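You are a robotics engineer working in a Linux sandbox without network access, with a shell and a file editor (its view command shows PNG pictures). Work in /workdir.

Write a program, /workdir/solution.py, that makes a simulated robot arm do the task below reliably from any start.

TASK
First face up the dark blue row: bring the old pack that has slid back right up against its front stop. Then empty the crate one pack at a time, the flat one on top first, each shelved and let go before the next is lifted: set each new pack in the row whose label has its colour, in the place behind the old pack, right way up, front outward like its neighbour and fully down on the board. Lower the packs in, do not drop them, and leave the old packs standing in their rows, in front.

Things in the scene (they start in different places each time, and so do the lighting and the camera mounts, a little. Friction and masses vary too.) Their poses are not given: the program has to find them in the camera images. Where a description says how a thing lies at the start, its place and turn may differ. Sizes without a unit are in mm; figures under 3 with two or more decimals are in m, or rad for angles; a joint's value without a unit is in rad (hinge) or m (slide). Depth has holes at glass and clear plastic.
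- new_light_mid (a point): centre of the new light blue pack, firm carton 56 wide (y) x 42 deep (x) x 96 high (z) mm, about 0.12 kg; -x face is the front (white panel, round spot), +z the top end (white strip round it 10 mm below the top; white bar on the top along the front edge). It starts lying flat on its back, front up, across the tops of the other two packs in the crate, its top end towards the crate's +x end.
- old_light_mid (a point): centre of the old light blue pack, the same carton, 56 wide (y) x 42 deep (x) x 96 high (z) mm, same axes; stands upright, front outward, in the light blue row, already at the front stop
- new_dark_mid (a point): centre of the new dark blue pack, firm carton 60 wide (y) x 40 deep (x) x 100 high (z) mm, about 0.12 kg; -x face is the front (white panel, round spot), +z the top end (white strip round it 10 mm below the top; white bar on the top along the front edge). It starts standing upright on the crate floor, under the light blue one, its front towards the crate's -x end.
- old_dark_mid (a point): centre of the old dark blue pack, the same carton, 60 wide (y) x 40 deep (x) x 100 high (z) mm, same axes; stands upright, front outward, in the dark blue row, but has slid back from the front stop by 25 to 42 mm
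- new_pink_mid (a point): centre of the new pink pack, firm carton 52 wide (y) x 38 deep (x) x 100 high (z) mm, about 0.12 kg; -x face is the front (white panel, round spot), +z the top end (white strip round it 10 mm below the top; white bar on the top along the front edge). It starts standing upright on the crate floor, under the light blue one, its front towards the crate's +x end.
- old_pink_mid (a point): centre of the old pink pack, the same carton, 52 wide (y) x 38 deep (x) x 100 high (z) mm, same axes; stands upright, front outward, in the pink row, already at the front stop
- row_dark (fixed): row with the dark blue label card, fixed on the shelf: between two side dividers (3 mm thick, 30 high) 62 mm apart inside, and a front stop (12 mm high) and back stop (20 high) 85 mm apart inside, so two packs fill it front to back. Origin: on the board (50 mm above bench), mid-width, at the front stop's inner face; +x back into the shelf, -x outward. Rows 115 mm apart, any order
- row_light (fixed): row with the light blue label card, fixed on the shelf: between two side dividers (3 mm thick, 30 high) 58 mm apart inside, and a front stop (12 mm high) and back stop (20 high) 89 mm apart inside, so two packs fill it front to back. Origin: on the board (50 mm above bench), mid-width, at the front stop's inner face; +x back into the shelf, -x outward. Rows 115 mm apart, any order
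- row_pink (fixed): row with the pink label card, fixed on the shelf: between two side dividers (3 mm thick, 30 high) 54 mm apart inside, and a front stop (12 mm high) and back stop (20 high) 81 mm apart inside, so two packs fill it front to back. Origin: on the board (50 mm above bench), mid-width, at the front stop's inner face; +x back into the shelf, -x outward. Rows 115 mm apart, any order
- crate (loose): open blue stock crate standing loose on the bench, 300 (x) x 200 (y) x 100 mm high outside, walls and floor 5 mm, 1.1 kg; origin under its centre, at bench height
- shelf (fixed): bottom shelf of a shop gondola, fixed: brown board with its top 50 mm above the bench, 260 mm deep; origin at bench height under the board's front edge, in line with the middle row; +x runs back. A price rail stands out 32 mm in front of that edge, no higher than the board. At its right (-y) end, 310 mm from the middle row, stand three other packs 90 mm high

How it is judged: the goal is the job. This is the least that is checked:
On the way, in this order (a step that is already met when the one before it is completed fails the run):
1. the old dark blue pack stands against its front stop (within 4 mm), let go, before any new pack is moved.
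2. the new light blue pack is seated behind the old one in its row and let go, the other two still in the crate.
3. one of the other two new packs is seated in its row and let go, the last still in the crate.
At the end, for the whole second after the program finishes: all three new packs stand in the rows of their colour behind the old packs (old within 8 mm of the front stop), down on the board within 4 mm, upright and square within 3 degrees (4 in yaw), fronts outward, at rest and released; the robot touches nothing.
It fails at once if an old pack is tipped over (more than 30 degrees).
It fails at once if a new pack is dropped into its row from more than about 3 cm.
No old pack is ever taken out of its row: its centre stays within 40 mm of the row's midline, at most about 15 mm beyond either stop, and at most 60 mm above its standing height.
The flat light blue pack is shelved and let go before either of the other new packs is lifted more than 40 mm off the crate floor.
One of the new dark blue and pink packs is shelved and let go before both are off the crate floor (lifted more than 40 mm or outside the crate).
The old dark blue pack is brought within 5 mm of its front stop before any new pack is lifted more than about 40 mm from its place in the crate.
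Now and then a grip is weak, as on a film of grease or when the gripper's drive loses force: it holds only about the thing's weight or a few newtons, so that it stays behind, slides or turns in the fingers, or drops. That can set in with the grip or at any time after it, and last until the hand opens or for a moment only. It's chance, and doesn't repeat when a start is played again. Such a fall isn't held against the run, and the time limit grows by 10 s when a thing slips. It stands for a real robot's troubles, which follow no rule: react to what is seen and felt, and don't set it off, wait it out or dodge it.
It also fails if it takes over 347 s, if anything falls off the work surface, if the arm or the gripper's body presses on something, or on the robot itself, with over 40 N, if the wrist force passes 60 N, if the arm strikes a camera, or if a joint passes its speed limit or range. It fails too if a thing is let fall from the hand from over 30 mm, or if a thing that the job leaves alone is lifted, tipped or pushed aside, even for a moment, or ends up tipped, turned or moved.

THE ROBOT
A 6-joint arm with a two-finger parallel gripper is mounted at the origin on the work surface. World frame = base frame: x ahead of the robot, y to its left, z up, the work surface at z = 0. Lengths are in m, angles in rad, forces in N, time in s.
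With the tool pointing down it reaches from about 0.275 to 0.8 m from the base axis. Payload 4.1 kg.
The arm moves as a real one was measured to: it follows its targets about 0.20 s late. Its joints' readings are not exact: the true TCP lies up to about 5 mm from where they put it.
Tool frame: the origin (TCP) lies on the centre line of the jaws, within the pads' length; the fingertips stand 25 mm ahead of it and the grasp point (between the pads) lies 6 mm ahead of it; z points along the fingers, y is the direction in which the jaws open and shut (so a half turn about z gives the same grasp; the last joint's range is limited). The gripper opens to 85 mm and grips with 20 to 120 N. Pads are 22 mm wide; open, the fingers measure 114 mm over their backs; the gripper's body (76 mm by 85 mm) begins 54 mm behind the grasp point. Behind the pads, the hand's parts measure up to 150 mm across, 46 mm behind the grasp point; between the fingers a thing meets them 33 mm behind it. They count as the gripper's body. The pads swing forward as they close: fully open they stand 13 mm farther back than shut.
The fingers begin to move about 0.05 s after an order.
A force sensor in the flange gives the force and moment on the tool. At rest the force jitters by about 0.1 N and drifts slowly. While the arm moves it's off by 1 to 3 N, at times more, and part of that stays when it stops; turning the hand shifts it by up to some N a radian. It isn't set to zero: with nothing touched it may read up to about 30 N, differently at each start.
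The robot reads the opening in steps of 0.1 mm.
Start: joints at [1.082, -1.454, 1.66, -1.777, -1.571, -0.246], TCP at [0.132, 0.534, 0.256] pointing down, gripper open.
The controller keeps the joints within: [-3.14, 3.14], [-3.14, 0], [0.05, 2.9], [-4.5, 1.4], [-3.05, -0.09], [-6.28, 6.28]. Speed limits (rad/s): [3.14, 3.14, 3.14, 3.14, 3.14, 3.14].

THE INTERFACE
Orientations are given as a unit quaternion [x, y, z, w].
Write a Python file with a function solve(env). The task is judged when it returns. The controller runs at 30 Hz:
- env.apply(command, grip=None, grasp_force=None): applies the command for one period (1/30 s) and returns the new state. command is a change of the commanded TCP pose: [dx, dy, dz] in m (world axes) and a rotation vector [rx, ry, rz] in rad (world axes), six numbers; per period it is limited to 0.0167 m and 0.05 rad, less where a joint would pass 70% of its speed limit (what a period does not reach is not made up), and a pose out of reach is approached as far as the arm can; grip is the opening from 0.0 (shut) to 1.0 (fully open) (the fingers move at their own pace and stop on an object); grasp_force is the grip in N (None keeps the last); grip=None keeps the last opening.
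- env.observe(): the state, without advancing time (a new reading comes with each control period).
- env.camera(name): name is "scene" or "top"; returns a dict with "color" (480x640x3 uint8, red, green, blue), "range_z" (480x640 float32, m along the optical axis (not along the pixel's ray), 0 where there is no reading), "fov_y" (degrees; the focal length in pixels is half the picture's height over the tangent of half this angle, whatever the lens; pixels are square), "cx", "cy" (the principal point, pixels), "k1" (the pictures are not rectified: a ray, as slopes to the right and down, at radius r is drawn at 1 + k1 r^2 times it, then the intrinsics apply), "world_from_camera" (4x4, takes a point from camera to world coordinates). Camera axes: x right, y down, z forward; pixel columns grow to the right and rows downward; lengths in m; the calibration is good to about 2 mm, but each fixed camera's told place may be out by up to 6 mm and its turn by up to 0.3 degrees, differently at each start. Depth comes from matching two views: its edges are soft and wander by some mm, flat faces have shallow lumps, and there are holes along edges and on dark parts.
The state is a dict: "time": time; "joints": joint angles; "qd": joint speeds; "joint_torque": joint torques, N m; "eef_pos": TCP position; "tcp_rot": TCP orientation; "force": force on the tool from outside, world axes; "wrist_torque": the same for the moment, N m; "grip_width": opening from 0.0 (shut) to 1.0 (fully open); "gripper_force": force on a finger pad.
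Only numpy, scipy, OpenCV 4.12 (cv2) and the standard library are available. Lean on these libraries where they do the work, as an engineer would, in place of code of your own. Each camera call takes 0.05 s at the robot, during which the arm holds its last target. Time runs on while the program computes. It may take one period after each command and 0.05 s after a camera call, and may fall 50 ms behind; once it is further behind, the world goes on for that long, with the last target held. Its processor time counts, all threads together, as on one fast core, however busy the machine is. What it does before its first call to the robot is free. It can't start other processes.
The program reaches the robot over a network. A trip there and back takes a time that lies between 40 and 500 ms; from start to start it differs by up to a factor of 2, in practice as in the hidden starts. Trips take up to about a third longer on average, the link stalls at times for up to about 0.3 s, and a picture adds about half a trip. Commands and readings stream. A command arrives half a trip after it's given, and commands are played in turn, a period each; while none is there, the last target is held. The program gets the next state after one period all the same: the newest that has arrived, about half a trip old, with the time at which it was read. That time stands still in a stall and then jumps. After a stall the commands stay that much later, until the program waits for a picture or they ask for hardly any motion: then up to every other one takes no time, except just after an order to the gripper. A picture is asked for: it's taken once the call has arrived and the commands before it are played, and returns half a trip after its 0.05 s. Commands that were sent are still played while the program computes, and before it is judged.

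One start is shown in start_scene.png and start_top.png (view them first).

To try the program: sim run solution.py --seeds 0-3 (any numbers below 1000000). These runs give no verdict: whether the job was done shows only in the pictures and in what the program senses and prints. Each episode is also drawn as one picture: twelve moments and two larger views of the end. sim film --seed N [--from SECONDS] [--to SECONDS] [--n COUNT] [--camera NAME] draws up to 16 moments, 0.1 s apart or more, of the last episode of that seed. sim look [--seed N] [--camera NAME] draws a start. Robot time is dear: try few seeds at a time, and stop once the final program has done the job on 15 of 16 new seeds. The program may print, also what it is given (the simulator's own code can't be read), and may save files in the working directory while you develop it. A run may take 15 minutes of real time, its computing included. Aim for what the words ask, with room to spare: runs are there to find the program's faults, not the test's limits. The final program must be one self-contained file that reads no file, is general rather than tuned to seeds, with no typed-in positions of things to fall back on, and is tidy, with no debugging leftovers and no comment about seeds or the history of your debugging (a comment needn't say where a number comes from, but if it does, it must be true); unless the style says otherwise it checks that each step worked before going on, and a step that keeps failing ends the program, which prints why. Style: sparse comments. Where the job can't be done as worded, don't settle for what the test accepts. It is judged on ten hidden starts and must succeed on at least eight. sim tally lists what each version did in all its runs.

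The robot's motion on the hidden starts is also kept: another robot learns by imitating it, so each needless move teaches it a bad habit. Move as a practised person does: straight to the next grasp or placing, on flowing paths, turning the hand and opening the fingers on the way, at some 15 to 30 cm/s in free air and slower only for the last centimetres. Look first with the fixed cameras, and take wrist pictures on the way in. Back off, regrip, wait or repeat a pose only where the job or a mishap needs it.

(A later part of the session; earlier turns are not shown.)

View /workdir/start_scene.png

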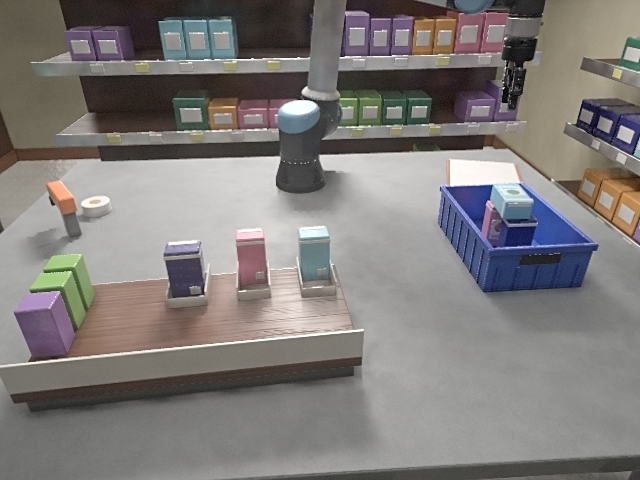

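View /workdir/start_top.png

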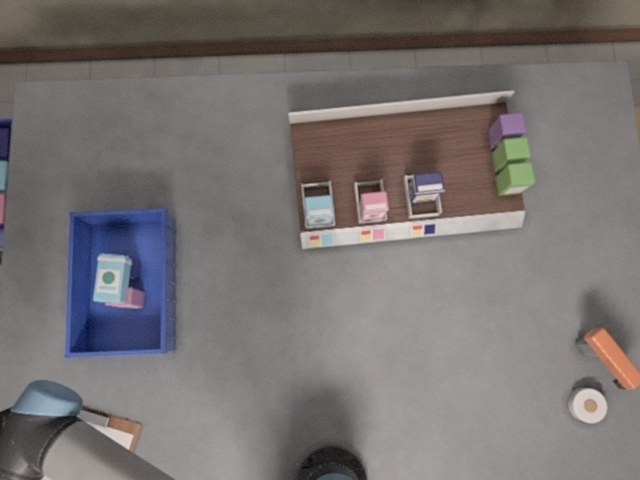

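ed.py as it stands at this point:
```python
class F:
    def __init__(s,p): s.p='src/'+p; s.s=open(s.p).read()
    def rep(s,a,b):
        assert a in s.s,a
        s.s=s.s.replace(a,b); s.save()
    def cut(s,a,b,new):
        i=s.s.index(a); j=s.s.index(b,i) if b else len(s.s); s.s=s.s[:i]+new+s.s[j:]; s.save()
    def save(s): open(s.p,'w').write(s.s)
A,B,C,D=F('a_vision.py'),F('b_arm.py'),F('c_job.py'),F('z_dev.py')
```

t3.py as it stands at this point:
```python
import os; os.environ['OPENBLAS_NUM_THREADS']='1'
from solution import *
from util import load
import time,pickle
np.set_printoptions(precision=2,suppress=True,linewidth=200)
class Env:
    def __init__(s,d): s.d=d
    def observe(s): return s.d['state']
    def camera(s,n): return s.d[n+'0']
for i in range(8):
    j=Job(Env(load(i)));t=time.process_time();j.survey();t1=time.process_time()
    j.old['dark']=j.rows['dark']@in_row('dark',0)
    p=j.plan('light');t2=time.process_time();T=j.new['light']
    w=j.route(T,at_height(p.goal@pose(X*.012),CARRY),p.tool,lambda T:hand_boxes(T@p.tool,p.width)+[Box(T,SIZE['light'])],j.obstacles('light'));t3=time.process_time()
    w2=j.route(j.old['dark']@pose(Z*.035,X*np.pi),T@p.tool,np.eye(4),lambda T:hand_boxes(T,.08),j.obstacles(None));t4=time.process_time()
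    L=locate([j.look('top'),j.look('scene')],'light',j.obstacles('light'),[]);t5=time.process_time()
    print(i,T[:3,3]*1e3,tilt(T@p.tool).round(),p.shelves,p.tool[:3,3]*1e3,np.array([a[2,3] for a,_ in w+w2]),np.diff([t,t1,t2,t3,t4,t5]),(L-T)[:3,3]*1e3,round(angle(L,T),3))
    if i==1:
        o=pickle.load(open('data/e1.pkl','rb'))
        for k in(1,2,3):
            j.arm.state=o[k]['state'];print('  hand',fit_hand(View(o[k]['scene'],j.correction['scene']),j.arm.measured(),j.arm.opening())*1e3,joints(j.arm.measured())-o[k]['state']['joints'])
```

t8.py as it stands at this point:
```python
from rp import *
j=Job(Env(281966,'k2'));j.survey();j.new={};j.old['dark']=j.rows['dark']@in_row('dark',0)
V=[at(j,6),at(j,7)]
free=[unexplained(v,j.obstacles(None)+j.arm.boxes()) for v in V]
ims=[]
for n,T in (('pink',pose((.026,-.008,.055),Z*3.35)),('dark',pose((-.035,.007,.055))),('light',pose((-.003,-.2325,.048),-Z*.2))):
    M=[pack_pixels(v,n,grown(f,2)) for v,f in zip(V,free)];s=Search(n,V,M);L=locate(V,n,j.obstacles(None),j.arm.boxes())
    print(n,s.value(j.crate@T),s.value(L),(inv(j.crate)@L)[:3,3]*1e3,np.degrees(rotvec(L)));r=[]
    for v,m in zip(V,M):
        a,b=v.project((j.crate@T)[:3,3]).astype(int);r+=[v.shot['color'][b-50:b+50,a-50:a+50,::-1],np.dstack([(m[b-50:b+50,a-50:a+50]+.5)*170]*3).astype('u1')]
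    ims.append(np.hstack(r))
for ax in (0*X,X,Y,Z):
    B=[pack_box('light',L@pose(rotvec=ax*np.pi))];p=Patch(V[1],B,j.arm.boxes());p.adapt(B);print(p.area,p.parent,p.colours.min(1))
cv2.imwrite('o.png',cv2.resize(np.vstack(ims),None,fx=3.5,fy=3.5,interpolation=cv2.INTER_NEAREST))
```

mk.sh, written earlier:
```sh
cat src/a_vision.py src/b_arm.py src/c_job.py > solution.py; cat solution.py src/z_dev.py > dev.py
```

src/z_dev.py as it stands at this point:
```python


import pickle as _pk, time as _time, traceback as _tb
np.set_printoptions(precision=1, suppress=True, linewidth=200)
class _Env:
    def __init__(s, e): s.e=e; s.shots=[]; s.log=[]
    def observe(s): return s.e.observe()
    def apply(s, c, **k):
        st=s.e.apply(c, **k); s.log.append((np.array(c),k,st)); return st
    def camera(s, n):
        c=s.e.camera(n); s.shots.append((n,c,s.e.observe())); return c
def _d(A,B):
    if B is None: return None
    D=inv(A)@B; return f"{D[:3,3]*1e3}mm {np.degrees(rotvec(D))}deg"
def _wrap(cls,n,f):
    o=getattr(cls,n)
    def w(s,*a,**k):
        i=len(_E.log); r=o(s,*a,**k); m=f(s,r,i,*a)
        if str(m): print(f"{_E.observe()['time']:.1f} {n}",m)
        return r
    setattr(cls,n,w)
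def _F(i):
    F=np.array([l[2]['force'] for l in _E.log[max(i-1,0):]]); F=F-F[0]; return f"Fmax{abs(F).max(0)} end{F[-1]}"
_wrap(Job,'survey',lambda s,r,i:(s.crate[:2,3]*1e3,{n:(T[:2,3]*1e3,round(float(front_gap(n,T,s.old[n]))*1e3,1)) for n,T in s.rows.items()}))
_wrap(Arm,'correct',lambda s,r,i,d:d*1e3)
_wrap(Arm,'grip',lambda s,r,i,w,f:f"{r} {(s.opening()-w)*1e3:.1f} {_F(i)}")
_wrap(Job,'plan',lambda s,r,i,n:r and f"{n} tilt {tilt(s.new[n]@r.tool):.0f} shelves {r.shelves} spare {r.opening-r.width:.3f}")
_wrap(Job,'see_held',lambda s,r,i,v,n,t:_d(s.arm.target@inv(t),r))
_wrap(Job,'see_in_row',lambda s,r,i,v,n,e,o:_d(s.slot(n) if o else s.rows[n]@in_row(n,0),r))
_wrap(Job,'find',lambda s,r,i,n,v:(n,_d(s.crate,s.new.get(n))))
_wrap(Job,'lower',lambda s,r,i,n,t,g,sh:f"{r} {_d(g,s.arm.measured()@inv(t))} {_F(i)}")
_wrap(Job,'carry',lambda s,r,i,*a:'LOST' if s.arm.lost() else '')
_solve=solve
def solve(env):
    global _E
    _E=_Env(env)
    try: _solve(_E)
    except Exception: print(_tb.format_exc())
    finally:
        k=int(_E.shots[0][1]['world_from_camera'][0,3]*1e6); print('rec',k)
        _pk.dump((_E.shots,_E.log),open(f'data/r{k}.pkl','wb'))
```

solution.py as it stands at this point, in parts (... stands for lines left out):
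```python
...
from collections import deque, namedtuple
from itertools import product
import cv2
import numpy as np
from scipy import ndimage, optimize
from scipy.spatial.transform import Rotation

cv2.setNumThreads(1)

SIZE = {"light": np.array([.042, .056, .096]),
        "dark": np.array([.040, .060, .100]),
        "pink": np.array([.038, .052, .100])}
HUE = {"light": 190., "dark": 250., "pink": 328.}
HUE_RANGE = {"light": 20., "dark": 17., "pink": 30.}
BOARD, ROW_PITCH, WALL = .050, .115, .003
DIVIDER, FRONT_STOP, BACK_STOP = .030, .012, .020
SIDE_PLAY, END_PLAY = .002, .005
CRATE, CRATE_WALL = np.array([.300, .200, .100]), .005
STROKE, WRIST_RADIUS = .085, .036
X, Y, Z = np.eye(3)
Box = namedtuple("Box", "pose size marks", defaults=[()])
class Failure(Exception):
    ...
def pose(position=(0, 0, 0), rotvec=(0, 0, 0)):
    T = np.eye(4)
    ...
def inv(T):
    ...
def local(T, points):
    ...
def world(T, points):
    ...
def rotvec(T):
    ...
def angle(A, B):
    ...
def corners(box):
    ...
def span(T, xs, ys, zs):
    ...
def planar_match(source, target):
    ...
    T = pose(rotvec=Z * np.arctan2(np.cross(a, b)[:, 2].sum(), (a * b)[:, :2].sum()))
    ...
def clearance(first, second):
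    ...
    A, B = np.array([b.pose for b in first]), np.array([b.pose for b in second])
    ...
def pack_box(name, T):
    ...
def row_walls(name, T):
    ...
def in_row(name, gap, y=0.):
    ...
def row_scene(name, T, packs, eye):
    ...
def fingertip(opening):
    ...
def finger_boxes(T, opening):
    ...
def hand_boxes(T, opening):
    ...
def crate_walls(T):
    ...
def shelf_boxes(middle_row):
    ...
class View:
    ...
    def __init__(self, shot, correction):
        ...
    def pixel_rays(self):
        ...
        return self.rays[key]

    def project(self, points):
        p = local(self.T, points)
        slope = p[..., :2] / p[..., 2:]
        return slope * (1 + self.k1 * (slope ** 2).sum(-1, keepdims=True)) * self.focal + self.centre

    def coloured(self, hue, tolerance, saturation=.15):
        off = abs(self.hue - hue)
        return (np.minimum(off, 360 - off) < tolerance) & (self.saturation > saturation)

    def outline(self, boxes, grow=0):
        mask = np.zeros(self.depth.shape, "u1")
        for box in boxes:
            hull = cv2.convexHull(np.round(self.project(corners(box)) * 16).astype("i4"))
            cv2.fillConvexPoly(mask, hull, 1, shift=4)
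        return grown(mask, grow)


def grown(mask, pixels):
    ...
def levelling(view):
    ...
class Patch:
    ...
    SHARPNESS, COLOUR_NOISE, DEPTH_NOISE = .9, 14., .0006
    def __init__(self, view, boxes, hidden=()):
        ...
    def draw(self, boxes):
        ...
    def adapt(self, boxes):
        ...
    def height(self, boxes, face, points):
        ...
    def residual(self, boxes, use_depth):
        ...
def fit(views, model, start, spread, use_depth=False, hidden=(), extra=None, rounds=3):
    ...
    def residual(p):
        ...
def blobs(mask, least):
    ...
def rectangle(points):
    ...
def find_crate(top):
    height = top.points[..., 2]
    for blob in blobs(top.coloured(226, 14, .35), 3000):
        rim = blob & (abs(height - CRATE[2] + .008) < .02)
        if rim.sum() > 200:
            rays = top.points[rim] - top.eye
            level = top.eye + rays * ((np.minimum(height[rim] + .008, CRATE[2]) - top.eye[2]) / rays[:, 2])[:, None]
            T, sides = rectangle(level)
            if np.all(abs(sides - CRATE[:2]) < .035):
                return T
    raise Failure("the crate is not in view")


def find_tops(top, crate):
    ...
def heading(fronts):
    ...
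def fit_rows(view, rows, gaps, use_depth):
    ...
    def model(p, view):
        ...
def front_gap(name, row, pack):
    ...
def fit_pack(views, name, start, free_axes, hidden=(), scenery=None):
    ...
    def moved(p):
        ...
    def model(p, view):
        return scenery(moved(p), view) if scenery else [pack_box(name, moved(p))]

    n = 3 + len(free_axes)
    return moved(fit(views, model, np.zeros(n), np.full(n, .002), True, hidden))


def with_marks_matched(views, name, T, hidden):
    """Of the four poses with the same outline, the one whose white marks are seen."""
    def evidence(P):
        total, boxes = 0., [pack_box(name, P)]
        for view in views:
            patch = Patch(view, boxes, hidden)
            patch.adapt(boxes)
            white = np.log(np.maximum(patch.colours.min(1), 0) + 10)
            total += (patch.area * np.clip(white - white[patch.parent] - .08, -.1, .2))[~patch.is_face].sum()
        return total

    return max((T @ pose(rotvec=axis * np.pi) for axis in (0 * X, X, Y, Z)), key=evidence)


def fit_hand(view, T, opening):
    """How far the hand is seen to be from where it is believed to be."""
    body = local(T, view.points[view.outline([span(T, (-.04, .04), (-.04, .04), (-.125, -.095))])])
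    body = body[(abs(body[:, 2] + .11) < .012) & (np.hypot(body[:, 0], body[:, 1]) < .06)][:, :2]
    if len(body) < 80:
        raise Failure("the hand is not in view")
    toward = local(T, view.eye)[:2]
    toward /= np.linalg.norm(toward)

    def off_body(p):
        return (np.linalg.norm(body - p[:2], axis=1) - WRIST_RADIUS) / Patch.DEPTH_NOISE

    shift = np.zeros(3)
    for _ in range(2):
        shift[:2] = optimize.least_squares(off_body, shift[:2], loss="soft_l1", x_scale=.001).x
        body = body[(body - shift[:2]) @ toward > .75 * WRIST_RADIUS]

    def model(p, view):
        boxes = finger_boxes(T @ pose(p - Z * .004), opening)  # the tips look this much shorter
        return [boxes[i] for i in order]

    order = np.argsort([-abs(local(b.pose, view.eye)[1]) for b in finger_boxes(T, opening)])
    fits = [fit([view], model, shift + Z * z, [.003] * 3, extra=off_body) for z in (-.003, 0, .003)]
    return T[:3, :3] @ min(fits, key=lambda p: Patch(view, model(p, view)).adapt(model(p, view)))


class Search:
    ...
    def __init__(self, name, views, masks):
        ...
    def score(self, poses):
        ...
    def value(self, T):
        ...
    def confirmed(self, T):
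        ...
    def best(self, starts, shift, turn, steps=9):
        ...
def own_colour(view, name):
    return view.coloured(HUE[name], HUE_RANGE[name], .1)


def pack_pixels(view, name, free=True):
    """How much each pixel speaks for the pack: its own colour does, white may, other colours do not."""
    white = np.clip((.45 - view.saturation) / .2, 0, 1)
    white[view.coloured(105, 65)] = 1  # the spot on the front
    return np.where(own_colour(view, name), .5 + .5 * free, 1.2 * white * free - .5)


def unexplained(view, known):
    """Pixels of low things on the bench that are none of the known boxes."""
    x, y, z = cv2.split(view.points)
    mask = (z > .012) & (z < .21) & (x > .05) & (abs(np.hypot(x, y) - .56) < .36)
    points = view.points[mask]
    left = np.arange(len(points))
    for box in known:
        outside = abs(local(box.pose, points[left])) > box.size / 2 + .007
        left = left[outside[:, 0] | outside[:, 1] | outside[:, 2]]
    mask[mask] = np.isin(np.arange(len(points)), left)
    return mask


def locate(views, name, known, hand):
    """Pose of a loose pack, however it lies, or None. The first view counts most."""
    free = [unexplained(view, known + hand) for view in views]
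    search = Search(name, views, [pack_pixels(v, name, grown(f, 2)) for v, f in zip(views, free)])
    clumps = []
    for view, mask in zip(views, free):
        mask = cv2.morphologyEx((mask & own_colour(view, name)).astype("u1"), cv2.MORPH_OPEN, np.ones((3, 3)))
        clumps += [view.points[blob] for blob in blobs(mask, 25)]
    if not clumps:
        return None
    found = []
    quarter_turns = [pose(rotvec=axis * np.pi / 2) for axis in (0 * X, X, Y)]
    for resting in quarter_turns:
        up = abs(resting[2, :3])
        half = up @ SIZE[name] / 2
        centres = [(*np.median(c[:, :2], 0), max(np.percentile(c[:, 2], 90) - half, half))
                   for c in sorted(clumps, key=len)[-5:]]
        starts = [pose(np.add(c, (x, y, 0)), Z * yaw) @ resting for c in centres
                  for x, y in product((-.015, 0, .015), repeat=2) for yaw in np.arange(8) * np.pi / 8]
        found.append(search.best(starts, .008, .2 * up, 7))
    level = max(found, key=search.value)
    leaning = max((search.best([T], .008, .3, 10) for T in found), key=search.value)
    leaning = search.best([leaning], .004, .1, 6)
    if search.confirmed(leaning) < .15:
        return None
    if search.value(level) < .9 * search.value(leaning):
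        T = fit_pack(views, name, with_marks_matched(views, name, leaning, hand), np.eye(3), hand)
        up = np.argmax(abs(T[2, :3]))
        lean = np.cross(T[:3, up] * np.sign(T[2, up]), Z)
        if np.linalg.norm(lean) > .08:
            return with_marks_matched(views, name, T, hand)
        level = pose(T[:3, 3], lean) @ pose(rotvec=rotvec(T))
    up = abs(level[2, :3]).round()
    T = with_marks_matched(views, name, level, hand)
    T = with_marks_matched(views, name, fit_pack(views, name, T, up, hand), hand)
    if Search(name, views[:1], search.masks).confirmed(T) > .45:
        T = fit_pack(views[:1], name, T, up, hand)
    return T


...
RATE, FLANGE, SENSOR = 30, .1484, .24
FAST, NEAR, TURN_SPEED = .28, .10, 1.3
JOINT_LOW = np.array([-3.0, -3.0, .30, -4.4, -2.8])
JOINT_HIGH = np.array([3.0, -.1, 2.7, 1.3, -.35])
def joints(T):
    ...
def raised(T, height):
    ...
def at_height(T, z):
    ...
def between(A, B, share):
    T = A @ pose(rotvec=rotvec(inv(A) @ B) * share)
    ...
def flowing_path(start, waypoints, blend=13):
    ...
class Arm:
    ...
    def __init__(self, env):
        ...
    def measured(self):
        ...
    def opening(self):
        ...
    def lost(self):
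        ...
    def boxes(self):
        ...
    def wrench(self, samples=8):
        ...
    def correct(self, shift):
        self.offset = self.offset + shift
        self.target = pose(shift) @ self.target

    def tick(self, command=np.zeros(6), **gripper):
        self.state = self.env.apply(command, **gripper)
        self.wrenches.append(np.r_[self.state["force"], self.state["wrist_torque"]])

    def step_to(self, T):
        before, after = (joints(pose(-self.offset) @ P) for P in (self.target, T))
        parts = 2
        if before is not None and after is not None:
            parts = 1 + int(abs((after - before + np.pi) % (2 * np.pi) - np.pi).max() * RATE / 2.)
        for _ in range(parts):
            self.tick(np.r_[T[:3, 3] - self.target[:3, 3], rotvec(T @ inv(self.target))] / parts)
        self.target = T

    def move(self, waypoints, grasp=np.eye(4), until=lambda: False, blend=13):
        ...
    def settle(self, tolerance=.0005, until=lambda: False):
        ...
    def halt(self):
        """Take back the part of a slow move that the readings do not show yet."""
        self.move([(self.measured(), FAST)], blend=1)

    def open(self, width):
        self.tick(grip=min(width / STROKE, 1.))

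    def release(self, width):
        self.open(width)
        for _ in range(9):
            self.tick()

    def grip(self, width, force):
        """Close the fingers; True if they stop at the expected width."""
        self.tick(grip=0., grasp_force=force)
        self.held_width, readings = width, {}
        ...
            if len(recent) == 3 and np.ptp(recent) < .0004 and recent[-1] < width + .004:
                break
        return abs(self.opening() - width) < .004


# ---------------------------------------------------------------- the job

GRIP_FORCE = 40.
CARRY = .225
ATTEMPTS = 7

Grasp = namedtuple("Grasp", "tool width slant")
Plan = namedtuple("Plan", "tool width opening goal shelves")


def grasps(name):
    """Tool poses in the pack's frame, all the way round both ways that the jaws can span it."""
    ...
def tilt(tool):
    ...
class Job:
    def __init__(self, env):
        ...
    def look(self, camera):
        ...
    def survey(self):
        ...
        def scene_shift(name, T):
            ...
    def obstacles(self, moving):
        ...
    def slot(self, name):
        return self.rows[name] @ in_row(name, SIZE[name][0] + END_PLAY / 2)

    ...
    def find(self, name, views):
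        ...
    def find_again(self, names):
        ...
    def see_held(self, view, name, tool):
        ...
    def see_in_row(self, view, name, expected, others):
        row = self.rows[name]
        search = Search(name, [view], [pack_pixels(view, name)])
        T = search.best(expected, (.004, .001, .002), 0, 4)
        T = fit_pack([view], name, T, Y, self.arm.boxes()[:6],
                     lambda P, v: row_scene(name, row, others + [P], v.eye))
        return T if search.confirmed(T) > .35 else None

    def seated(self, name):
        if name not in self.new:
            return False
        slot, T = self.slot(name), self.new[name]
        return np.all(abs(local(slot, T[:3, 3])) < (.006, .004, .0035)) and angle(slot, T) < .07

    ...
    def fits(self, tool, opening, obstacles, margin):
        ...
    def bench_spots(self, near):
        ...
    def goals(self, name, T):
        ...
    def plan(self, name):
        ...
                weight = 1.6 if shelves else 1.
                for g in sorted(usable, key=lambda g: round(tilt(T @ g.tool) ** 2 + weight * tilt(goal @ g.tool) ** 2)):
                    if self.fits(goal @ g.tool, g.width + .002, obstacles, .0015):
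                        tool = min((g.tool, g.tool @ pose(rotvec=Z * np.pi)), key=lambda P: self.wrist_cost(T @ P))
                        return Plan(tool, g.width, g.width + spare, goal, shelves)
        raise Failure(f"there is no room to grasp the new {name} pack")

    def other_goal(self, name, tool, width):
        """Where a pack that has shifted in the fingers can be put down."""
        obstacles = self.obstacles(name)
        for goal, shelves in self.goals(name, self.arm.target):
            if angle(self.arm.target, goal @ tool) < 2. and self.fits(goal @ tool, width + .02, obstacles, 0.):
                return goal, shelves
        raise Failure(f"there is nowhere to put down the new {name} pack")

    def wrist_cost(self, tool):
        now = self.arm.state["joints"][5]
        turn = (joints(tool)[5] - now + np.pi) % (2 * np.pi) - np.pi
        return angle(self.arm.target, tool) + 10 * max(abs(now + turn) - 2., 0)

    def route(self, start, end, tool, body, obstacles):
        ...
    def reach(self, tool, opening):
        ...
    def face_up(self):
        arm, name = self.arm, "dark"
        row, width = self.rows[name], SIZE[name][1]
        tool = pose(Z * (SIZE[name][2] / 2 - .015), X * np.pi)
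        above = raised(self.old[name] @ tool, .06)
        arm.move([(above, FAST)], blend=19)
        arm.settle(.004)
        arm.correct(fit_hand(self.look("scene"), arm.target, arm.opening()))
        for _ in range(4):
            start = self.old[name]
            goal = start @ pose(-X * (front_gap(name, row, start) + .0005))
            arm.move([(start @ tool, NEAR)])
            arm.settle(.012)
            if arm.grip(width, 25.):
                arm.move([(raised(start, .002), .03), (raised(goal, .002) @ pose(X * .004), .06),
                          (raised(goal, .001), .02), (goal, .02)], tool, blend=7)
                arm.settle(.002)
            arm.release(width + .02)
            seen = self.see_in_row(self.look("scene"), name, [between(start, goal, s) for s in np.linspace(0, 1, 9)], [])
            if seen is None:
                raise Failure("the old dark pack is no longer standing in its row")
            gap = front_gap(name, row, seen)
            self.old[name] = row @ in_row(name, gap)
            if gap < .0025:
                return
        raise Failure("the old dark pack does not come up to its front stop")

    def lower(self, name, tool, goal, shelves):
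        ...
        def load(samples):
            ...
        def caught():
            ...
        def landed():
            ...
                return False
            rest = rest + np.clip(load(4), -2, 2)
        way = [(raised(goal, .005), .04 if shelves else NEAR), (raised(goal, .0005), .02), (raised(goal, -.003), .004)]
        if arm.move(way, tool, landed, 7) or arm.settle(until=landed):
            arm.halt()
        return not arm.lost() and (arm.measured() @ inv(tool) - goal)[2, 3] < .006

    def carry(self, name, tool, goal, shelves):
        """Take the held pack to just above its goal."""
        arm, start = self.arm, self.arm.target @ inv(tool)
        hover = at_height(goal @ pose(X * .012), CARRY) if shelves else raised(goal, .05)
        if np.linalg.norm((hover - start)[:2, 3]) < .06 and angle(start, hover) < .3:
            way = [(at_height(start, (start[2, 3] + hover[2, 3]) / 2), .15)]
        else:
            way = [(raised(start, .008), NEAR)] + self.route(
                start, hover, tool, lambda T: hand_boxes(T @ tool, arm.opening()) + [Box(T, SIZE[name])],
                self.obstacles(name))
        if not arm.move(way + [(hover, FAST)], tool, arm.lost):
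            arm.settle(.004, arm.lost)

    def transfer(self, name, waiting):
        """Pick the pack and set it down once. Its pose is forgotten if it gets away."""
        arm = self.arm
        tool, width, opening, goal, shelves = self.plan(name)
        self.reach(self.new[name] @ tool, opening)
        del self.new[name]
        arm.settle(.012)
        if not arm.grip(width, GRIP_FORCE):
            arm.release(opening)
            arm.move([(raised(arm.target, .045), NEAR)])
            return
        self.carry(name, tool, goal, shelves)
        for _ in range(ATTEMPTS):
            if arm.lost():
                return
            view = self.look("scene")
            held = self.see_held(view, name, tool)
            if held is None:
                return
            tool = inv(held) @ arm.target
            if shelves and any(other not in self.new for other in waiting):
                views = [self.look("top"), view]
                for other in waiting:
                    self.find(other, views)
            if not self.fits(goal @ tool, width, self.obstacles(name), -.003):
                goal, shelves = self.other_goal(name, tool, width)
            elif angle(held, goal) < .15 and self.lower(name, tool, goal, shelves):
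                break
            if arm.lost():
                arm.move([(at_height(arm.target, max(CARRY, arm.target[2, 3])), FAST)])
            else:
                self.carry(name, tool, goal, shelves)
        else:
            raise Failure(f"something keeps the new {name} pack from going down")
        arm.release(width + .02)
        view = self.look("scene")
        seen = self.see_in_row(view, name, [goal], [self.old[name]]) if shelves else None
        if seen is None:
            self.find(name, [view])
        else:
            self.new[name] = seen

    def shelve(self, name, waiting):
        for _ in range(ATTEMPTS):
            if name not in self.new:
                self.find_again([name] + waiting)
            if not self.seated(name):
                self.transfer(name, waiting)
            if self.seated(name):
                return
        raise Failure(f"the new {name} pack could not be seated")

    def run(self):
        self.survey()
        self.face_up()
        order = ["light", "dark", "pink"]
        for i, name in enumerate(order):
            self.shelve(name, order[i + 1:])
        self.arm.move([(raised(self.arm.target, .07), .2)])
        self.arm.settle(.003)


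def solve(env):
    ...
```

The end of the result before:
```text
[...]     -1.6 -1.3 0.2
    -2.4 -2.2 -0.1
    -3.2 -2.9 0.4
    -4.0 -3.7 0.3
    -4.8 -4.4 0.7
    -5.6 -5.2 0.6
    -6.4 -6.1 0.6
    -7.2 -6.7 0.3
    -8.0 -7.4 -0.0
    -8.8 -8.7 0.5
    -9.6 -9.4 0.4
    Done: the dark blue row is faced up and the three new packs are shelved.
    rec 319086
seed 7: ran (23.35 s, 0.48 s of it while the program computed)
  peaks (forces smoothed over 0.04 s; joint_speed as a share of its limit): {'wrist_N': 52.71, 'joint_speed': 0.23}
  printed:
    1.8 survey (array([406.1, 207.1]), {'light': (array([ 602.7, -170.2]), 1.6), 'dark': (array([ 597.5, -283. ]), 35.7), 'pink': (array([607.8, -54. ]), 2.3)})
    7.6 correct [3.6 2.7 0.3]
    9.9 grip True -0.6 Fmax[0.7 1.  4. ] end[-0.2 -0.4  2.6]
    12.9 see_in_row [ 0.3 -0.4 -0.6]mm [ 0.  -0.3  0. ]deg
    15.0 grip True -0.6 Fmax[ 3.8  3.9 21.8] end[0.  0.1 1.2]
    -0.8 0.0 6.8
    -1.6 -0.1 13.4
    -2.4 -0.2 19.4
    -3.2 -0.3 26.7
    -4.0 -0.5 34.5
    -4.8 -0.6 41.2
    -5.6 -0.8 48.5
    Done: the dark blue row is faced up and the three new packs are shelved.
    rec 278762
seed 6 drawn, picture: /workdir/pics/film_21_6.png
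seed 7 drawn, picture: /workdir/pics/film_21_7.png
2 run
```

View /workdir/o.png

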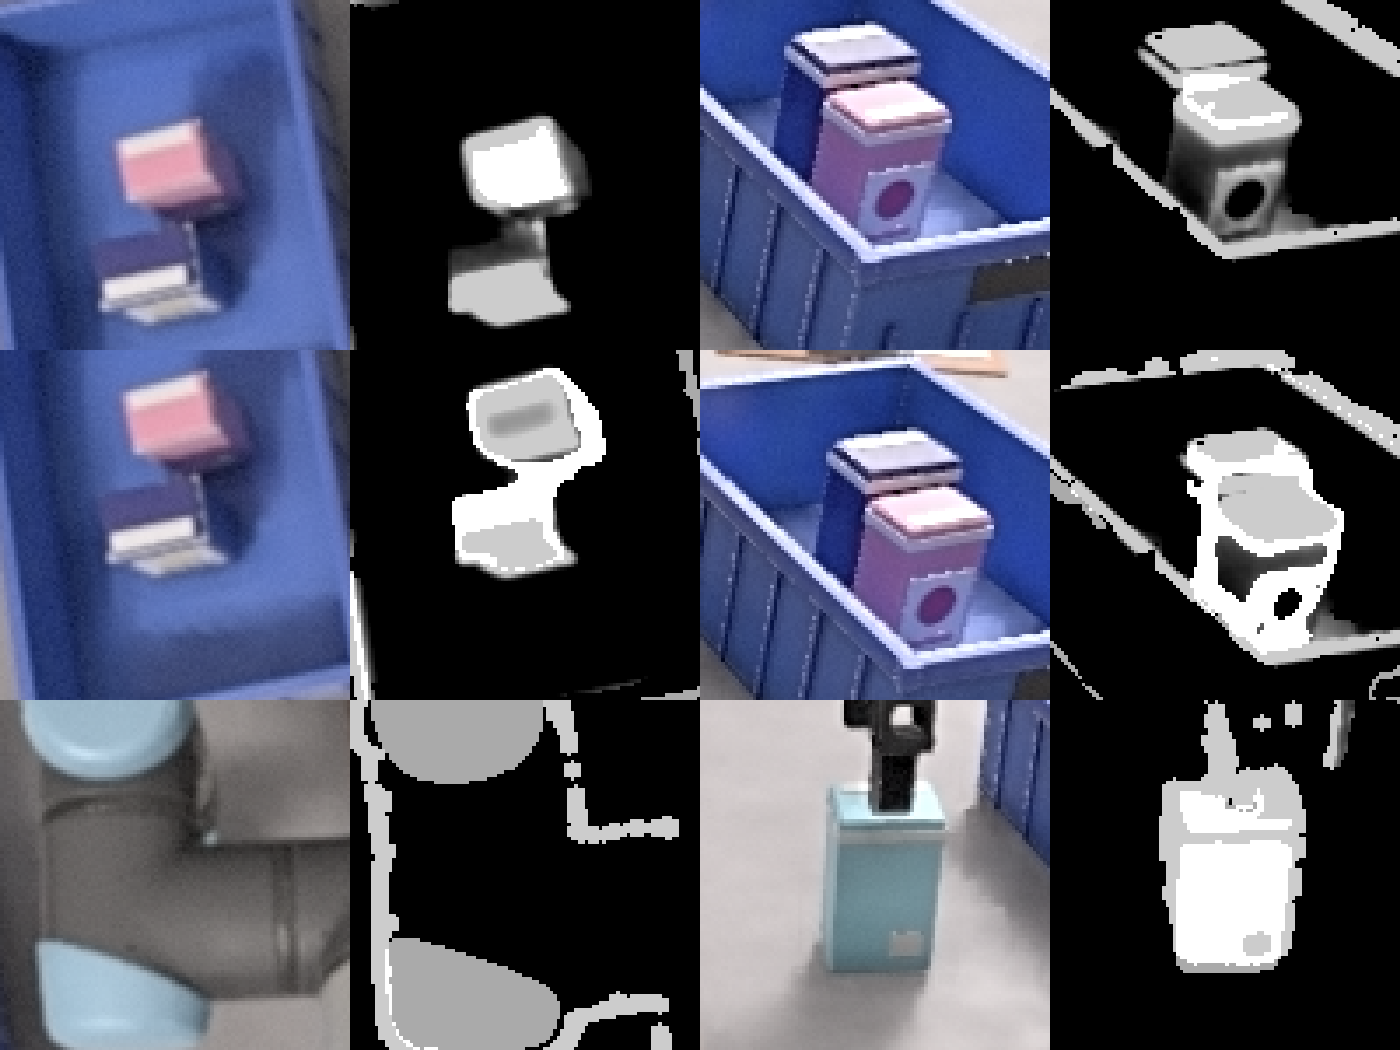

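```bash
cd /workdir; python3 - <<'E'
from ed import *
A.rep('''HUE = {"light": 190., "dark": 250., "pink": 328.}
HUE_RANGE = {"light": 20., "dark": 17., "pink": 30.}''','''HUES = {"light": (168, 213), "dark": (233, 265), "pink": (268, 359)}
TINT = {"light": (-1, .5, .5), "dark": (-.5, -.5, 1), "pink": (1, -1, 0)}''')
A.cut("    def coloured(","    def outline",'''    def coloured(self, low, high, saturation=.15):
        return (self.hue > low) & (self.hue < high) & (self.saturation > saturation)

''')
A.rep("top.coloured(226, 14, .35)","top.coloured(212, 240, .35)")
A.rep("view.coloured(HUE[name], HUE_RANGE[name], .1)","view.coloured(*HUES[name], .1)")
A.cut("    white = np.clip((.45","\n\ndef unexplained",'''    white = np.clip((.5 - view.saturation) / .15, 0, 1)
    white[view.coloured(40, 168)] = 1  # the spot on the front
    for other in ("light", "pink"):
        white[view.coloured(*HUES[other])] = .2
    return np.where(own_colour(view, name), .5 + .5 * free, .9 * white * free - .5)
''')
A.cut("def with_marks_matched","def fit_hand",'''def marks_seen(views, name, T, hidden):
    """Area (pixels) of the white marks that are paler than their faces, less that of those that are not."""
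    total, boxes = 0., [pack_box(name, T)]
    for view in views:
        patch = Patch(view, boxes, hidden)
        patch.adapt(boxes)
        tint = np.log(np.maximum(patch.colours, 0) + 5) @ TINT[name]
        total += (patch.area * np.clip((tint[patch.parent] - tint) / .08 - 1, -1, 1))[~patch.is_face].sum()
    return total


def with_marks_matched(views, name, T, hidden, trust=0):
    """Of the four poses with the same outline, the one whose marks are seen."""
    poses = [T @ pose(rotvec=axis * np.pi) for axis in (0 * X, X, Y, Z)]
    return poses[np.argmax(np.add([marks_seen(views, name, P, hidden) for P in poses], (trust, 0, 0, 0)))]


''')
A.rep("pack_pixels(v, name, grown(f, 2))","pack_pixels(v, name, grown(f, 1))")
A.cut("    found = []\n    quarter",None,'''
    def refined(T, axes):
        T = fit_pack(views, name, with_marks_matched(views, name, T, hand), axes, hand)
        return with_marks_matched(views, name, T, hand)

    def merit(T):
        return search.value(T) + 5e-7 * marks_seen(views, name, T, hand)

    def up(T):
        return np.eye(3)[np.argmax(abs(T[2, :3]))]

    found = []
    for resting in (pose(rotvec=axis * np.pi / 2) for axis in (0 * X, X, Y)):
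        half = up(resting) @ SIZE[name] / 2
        centres = [(*np.median(c[:, :2], 0), max(np.percentile(c[:, 2], 90) - half, half))
                   for c in sorted(clumps, key=len)[-5:]]
        starts = [pose(np.add(c, (x, y, 0)), Z * yaw) @ resting for c in centres
                  for x, y in product((-.015, 0, .015), repeat=2) for yaw in np.arange(8) * np.pi / 8]
        found.append(search.best(starts, .008, .2 * up(resting), 7))
    found.append(search.best([found[0] @ pose(rotvec=Z * np.pi / 2)], .008, .2 * Z, 6))
    T = max((refined(T, up(T)) for T in sorted(found, key=search.value)[-2:]), key=merit)
    leaning = max((search.best([P], .008, .3, 10) for P in found), key=search.value)
    if search.value(leaning) > 1.05 * search.value(T):
        options = [search.best([leaning @ pose(rotvec=Z * turn)], .006, .15, 7) for turn in (0, np.pi / 2)]
        leaning = max((refined(P, np.eye(3)) for P in options), key=merit)
        if abs(leaning[2, :3]).max() < np.cos(.12) and merit(leaning) > 1.07 * merit(T):
            return leaning if search.confirmed(leaning) > .12 else None
    if Search(name, views[:1], search.masks).confirmed(T) > .25:
        T = fit_pack(views[:1], name, T, up(T), hand)
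    return T if search.confirmed(T) > .12 else None
''')
B.rep('''    def release(self, width):
        self.open(width)
        for _ in range(9):
            self.tick()
''','''    def release(self, width):
        self.open(width)
        self.wait(9)
''')
B.rep("    def step_to(",'''    def wait(self, periods):
        for _ in range(periods):
            self.tick()

    def step_to(''')
C.rep("CARRY = .225\n","CARRY = .225\nLEAD = .0036\n")
C.rep("SIZE[name][0] + END_PLAY / 2)","SIZE[name][0] + END_PLAY / 4)")
C.cut("    def find(","    def seated",'''    def find(self, names, views):
        """Locate loose packs, the dark one last as its colour is the nearest to the crate's."""
        for name in names:
            self.new.pop(name, None)
        for name in sorted(names, key=["light", "pink", "dark"].index):
            T = locate(views, name, self.obstacles(name), self.arm.boxes())
            if T is not None:
                self.new[name] = T

    def find_again(self, names):
        """After a mishap, move the arm out of the top camera's way and look for the loose packs."""
        arm = self.arm
        arm.open(STROKE)
        azimuth = np.arctan2(arm.target[1, 3], arm.target[0, 3])
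        for aside in (azimuth - .5, azimuth + .8):
            T = pose(rotvec=np.cross(arm.target[:3, 2], -Z)) @ arm.target
            T[:3, 3] = .42 * np.cos(aside), .42 * np.sin(aside), .26
            arm.move([(at_height(arm.target, max(arm.target[2, 3], CARRY)), FAST), (T, FAST)])
            self.find(names, [self.look("top"), self.look("scene")])
            if names[0] in self.new:
                return
        raise Failure(f"the new {names[0]} pack is nowhere to be seen")

    def see_held(self, view, name, tool):
        """Pose of the pack in the hand, which may have slid or turned there, or None."""
        expected, fingers = self.arm.target @ inv(tool), self.arm.boxes()[:6]
        jaw = abs(tool[:3, 1]).round()
        search = Search(name, [view], [pack_pixels(view, name)])
        T = search.best([expected], .004, 0, 4)
        pivot = pose(tool[:3, 3])
        starts = [expected @ pivot @ pose(rotvec=jaw * a) @ inv(pivot) for a in np.arange(-1.6, 1.61, .1)]
        turned = search.best(starts + [T], .008 - .006 * jaw, .12 * jaw, 7)
        if search.confirmed(turned) > search.confirmed(T) + .04:
            T = turned
        if search.confirmed(T) < .3:
            return None
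        T = fit_pack([view], name, with_marks_matched([view], name, T, fingers, 150), np.eye(3), fingers)
        turn = rotvec(inv(expected) @ T)
        if abs(turn @ jaw) < .045 and np.linalg.norm(turn) < .2:
            # small pitch and yaw readings are mostly noise; a real yaw also holds the jaws apart
            skewed = self.arm.opening() > SIZE[name] @ jaw - .0004
            roll = 1 - jaw - Z
            start = expected @ pose(local(expected, T[:3, 3]), turn * (roll + .3 * jaw + (.9 if skewed else .2) * Z))
            T = fit_pack([view], name, start, roll, fingers)
        return T

    def see_placed(self, view, name, expected, neighbours=None):
        """Pose of a pack just let go, on the bench or in its row with `neighbours`; None if it is not there."""
        def scenery(P, view):
            if neighbours is None:
                return [pack_box(name, P)]
            return row_scene(name, self.rows[name], neighbours + [P], view.eye)

        fingers = self.arm.boxes()[:6]
        search = Search(name, [view], [pack_pixels(view, name)])
        T = fit_pack([view], name, search.best(expected, (.003, .001, .002), 0, 4), [], fingers, scenery)
        leaning = fit_pack([view], name, T, T[:2, :3], fingers, scenery)
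        return T if search.confirmed(T) > .25 and angle(T, leaning) < .08 else None

''')
C.cut("            arm.settle(.012)\n            if arm.grip(width, 25.)","    def carry(",'''            arm.wait(7)
            if arm.grip(width, GRIP_FORCE):
                arm.move([(raised(start, .002), .03), (raised(goal, .002) @ pose(X * .004), .06),
                          (raised(goal, .001), .02), (goal, .02)], tool, blend=7)
                arm.wait(10)
            arm.release(width + .02)
            slide = [between(start, goal, share) for share in np.linspace(0, 1, 9)]
            seen = self.see_placed(self.look("scene"), name, slide, [])
            if seen is None:
                seen = self.see_placed(self.look("scene"), name, slide, [])
            if seen is None:
                raise Failure("the old dark pack is no longer standing in its row")
            gap = max(front_gap(name, row, seen), 0)
            self.old[name] = row @ in_row(name, gap)
            if gap < .0025:
                return
        raise Failure("the old dark pack does not come up to its front stop")

    def descend(self, tool, goal, edges, rest):
        """Go straight down until the pack bears on something, and return its height over the goal.

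        The readings come late and the arm is stiff, so wherever the pack could meet an edge (a range
        of heights) the command stays within LEAD of the last reading.
        """
        arm, speed = self.arm, 0.

        def height(T):
            return (T @ inv(tool) - goal)[2, 3]

        for _ in range(20 * RATE):
            now = height(arm.measured())
            pressure = (arm.wrench(2 if now < .004 else 5) - rest)[2]
            if arm.lost() or now < -.0012 or pressure > (4.5 if now < .004 else 7.):
                break
            edge = max([top for bottom, top in edges if now > bottom] + [.003])
            room = max(height(arm.target) - max(min(now, edge) - LEAD, -.002), 0)
            speed = min(speed + .01, .05, 7 * room)
            arm.step_to(raised(arm.target, -speed / RATE))
        arm.halt()
        return now

    def lower(self, name, tool, goal, shelves):
        """Set the held pack down on its goal, stepping off any edge it meets. True once it is down."""
        arm = self.arm
        rest = arm.wrench(4)
        if shelves:
            edges = [(DIVIDER - .0023, DIVIDER + .003), (BACK_STOP - .002, BACK_STOP)]
            way = [(raised(goal, SIZE[name][2] - .015) @ pose(X * .008), .15),
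                   (raised(goal, DIVIDER + .02), .15), (raised(goal, DIVIDER + .002), .08)]
        else:
            edges, way = [], [(raised(goal, .004), NEAR)]
        arm.move(way, tool, arm.lost, 7)
        for nudge in (.0013, .0009, .0012, .0007, .001, .0006):
            height = self.descend(tool, goal, edges, rest)
            if arm.lost() or height < .008 or not shelves or height > DIVIDER + .004:
                return not arm.lost() and height < .008
            arm.move([(raised(goal, height + .002), NEAR)], tool, blend=3)
            arm.wait(3)
            force, moment = np.split(arm.wrench() - rest, 2)
            lever = world(arm.target, -Z * SENSOR) - world(arm.target @ inv(tool), -Z * SIZE[name][2] / 2)
            if height > (DIVIDER + BACK_STOP) / 2:
                goal = goal @ pose(-Y * nudge * np.sign((moment + np.cross(lever, force)) @ goal[:3, 0]))
            else:
                goal = goal @ pose(-X * .002)
            arm.move([(raised(goal, height + .002), .02)], tool, blend=3)
            arm.settle(0, lambda: (arm.wrench(4) - rest)[2] < 4)
            edges = edges + [(height - .0015, height)]
        return False

''')
C.rep("(front_gap(name, row, start) + .0005)","(front_gap(name, row, start) + .001)")
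C.rep("GRIP_FORCE = 40.","GRIP_FORCE = 35.")
C.cut("    def transfer(","    def shelve",'''    def put_down(self, name, tool, width, goal, shelves):
        """Carry the held pack to its goal, see how it sits in the hand, and lower it.

        Returns the goal used (the bench if the pack has shifted too far), or None if it got away.
        """
        arm = self.arm
        for _ in range(ATTEMPTS):
            self.carry(name, tool, goal, shelves)
            if arm.lost():
                return None
            held = self.see_held(self.look("scene"), name, tool)
            if arm.lost() or held is None and arm.state["gripper_force"] < 5:
                return None
            if held is not None:
                tool = inv(held) @ arm.target
            if shelves and held is None or not self.fits(goal @ tool, width, self.obstacles(name), -.003):
                goal, shelves = self.bench_goal(name, tool, width), False
            elif angle(arm.target, goal @ tool) < .15 and self.lower(name, tool, goal, shelves):
                return goal, shelves
        raise Failure(f"something keeps the new {name} pack from going down")

    def transfer(self, name, waiting):
        """Pick the pack and set it down once. Its pose is forgotten unless it is then seen there."""
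        arm = self.arm
        tool, width, opening, goal, shelves = self.plan(name)
        self.reach(self.new[name] @ tool, opening)
        del self.new[name]
        arm.wait(7)
        if not arm.grip(width, GRIP_FORCE):
            arm.release(opening)
            return
        placed = self.put_down(name, tool, width, goal, shelves)
        if placed is None:
            return
        goal, shelves = placed
        arm.release(width + .02)
        view = self.look("scene")
        seen = self.see_placed(view, name, [goal], [self.old[name]] if shelves else None)
        if seen is not None:
            self.new[name] = seen
        if self.seated(name) and waiting:
            self.find(waiting, [self.look("top"), view])

''')
C.cut("    def other_goal","    def wrist_cost",'''    def bench_goal(self, name, tool, width):
        """Where a pack that has shifted in the fingers can be put down."""
        obstacles = self.obstacles(name)
        for goal, shelves in self.goals(name, self.arm.target):
            if (not shelves and self.wrist_cost(goal @ tool) < 2.
                    and self.fits(goal @ tool, width + .02, obstacles, 0.)):
                return goal
        raise Failure(f"there is nowhere to put down the new {name} pack")

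''')
C.rep('''        now = self.arm.state["joints"][5]
        turn = (joints(tool)[5]''','''        now, then = self.arm.state["joints"][5], joints(tool)
        if then is None:
            return np.inf
        turn = (then[5]''')
C.rep("+ 10 * max(abs(now + turn) - 2., 0)","+ 10 * max(abs(now + turn) - max(abs(now), 2.), 0)")
C.rep('''        self.arm.settle(.003)
''','''        self.arm.settle(.02)
        view = self.look("scene")
        for name in order:
            if self.see_placed(view, name, [self.new[name]], [self.old[name]]) is None:
                raise Failure(f"the new {name} pack no longer stands in its row")
''')
D.cut("_wrap(Job,'see_in_row'","_wrap(Job,'lower'",'''_wrap(Job,'see_placed',lambda s,r,i,v,n,e,o:_d(e[0] if len(e)==1 else s.rows[n]@in_row(n,0),r))
_wrap(Job,'find',lambda s,r,i,N,v:[(n,_d(s.crate,s.new.get(n))) for n in N])
_wrap(Job,'descend',lambda s,r,i,*a:f"EDGE {r*1e3:.1f}" if r>.004 else '')
''')
E
sh mk.sh; python3 t3.py | grep -v hand | sed 's/.*\] \[\(.*\] \[.*\]\)/\1/'; python3 t8.py | head -3; sim run dev.py --seeds 0-1;  sim run dev.py --seeds 6-7
```

```text
0.48 0.08 0.01 0.02 0.46] [ 3.71  1.34 -6.42] 3.137
0.5  0.07 0.01 0.01 0.46] [-0.3   0.96  0.42] 0.0
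0.44 0.11 0.01 0.02 0.5 ] [ 1.53  1.69 -7.59] 1.571
0.42 0.1  0.01 0.02 0.48] [-0.07  0.57 -7.42] 1.571
0.45 0.09 0.01 0.01 0.48] [-0.3   0.52 -0.04] 0.002
0.42 0.1  0.01 0.02 0.44] [ 1.27 -2.22  1.83] 0.006
0.38 0.08 0.02 0.02 0.43] [ 0.43  1.04 -6.73] 1.571
0.42 0.08 0.01 0.02 0.45] [ 2.08 -2.37 -7.3 ] 1.571
pink 0.001857359352640818 0.0016484167271976706 [ 27.8 -11.6  54.9] [  -0.   -0. -166.]
seed 0: ran (15.58 s, 0.72 s of it while the program computed)
  peaks (forces smoothed over 0.04 s; joint_speed as a share of its limit): {'wrist_N': 17.65, 'joint_speed': 0.24}
  printed:
    2.0 survey (array([355.7, 279.4]), {'light': (array([478.2, -60.4]), 4.8), 'dark': (array([ 508.1, -177.7]), -0.5), 'pink': (array([ 578.9, -501. ]), 14.5)})
    7.3 correct [ 0.7 -0.7  1.9]
    11.6 grip False 7.1 Fmax[ 4.7  7.8 15.7] end[-4.3  7.5 15.4]
    13.0 see_placed None
    14.0 see_placed None
    Stopped: the old dark pack is no longer standing in its row
    rec 299472
seed 1: ran (45.37 s, 3.83 s of it while the program computed)
  peaks (forces smoothed over 0.04 s; joint_speed as a share of its limit): {'wrist_N': 18.07, 'joint_speed': 0.58}
  printed:
    1.5 survey (array([544.7, 371.8]), {'light': (array([ 655.7, -246.9]), 2.1), 'dark': (array([639.1, -19.2]), 29.5), 'pink': (array([ 647.6, -132.8]), 1.7)})
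    6.1 correct [6.5 0.5 0.9]
    8.1 grip True -0.7 Fmax[2.  1.3 2.1] end[1.3 0.4 1.9]
    10.4 see_placed [ 1.4 -1.4  0.2]mm [ 0.  0. -0.]deg
    10.5 plan light tilt 40 shelves False spare 0.024
    14.0 grip True -0.8 Fmax[1.  2.2 2.4] end[ 0.1 -1.6  2.4]
    17.7 see_held [ 1.8 -1.2  2.2]mm [ 1.  -0.2 -0.2]deg
    19.3 lower True [0.3 0.  1.6]mm [ 0.  -0.1 -0. ]deg Fmax[ 1.8  0.9 11. ] end[-1.8 -0.3 11. ]
    20.3 see_placed [ 3.5 -0.5  0.2]mm [0. 0. 0.]deg
    20.4 plan light tilt 0 shelves True spare 0.024
    23.5 grip True -0.7 Fmax[ 2.5  0.7 11.6] end[ 0.5 -0.   3.4]
    27.2 see_held [-2.   0.6 -2.3]mm [-0.3  0.1 -0.3]deg
    32.2 lower True [ 0.1 -0.  -1.2]mm [-0. -0.  0.]deg Fmax[1.4 1.4 5.2] end[-1.4  0.8  5.2]
    33.4 see_placed [ 1.   0.2 -0.8]mm [ 0.  0. -0.]deg
    34.9 find [('dark', None), ('pink', '[ 28.6 -11.5  54.9]mm [  -0.    -0.  -174.3]deg')]
    39.5 find [('dark', None), ('pink', '[ 27.9 -10.9  54.4]mm [  -0.    -0.  -176.5]deg')]
    43.8 find [('dark', None), ('pink', None)]
    Stopped: the new dark pack is nowhere to be seen
    rec 281966
seed 0 drawn, picture: /workdir/pics/film_23_0.png
seed 1 drawn, picture: /workdir/pics/film_23_1.png
2 run
seed 6: ran (15.04 s, 0.71 s of it while the program computed)
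  peaks (forces smoothed over 0.04 s; joint_speed as a share of its limit): {'wrist_N': 27.91, 'joint_speed': 0.23}
  printed:
    1.9 survey (array([343.3, 355.3]), {'light': (array([ 466.7, -194.7]), -6.6), 'dark': (array([ 411.1, -136.8]), 94.3), 'pink': (array([ 598.8, -398.9]), -0.2)})
    6.8 correct [ 3.6 -1.1  3. ]
    11.1 grip False 9.7 Fmax[ 7.5 21.6 22.7] end[  4.3 -17.3  21.2]
    12.4 see_placed None
    13.5 see_placed None
    Stopped: the old dark pack is no longer standing in its row
    rec 319086
seed 7: ran (15.92 s, 0.79 s of it while the program computed)
  peaks (forces smoothed over 0.04 s; joint_speed as a share of its limit): {'wrist_N': 7.29, 'joint_speed': 0.23}
  printed:
    1.9 survey (array([409.7, 199.8]), {'light': (array([ 605.5, -179.1]), 1.4), 'dark': (array([ 641.2, -289.3]), -6.6), 'pink': (array([ 729.9, -493.9]), -2.4)})
    7.8 correct [3.1 3.  0.4]
    12.1 grip False 9.3 Fmax[ 6.3  4.7 27.4] end[-0.6 -0.1  1.8]
    13.4 see_placed None
    14.3 see_placed None
    Stopped: the old dark pack is no longer standing in its row
    rec 278762
seed 6 drawn, picture: /workdir/pics/film_25_6.png
seed 7 drawn, picture: /workdir/pics/film_25_7.png
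2 run
Traceback (most recent call last):
  File "/workdir/t8.py", line 8, in <module>
    print(n,s.value(j.crate@T),s.value(L),(inv(j.crate)@L)[:3,3]*1e3,np.degrees(rotvec(L)));r=[]
                               ~~~~~~~^^^
  File "/workdir/solution.py", line 519, in value
    return self.score(T[None])[0][0]
                      ~^^^^^^
TypeError: 'NoneType' object is not subscriptable
```

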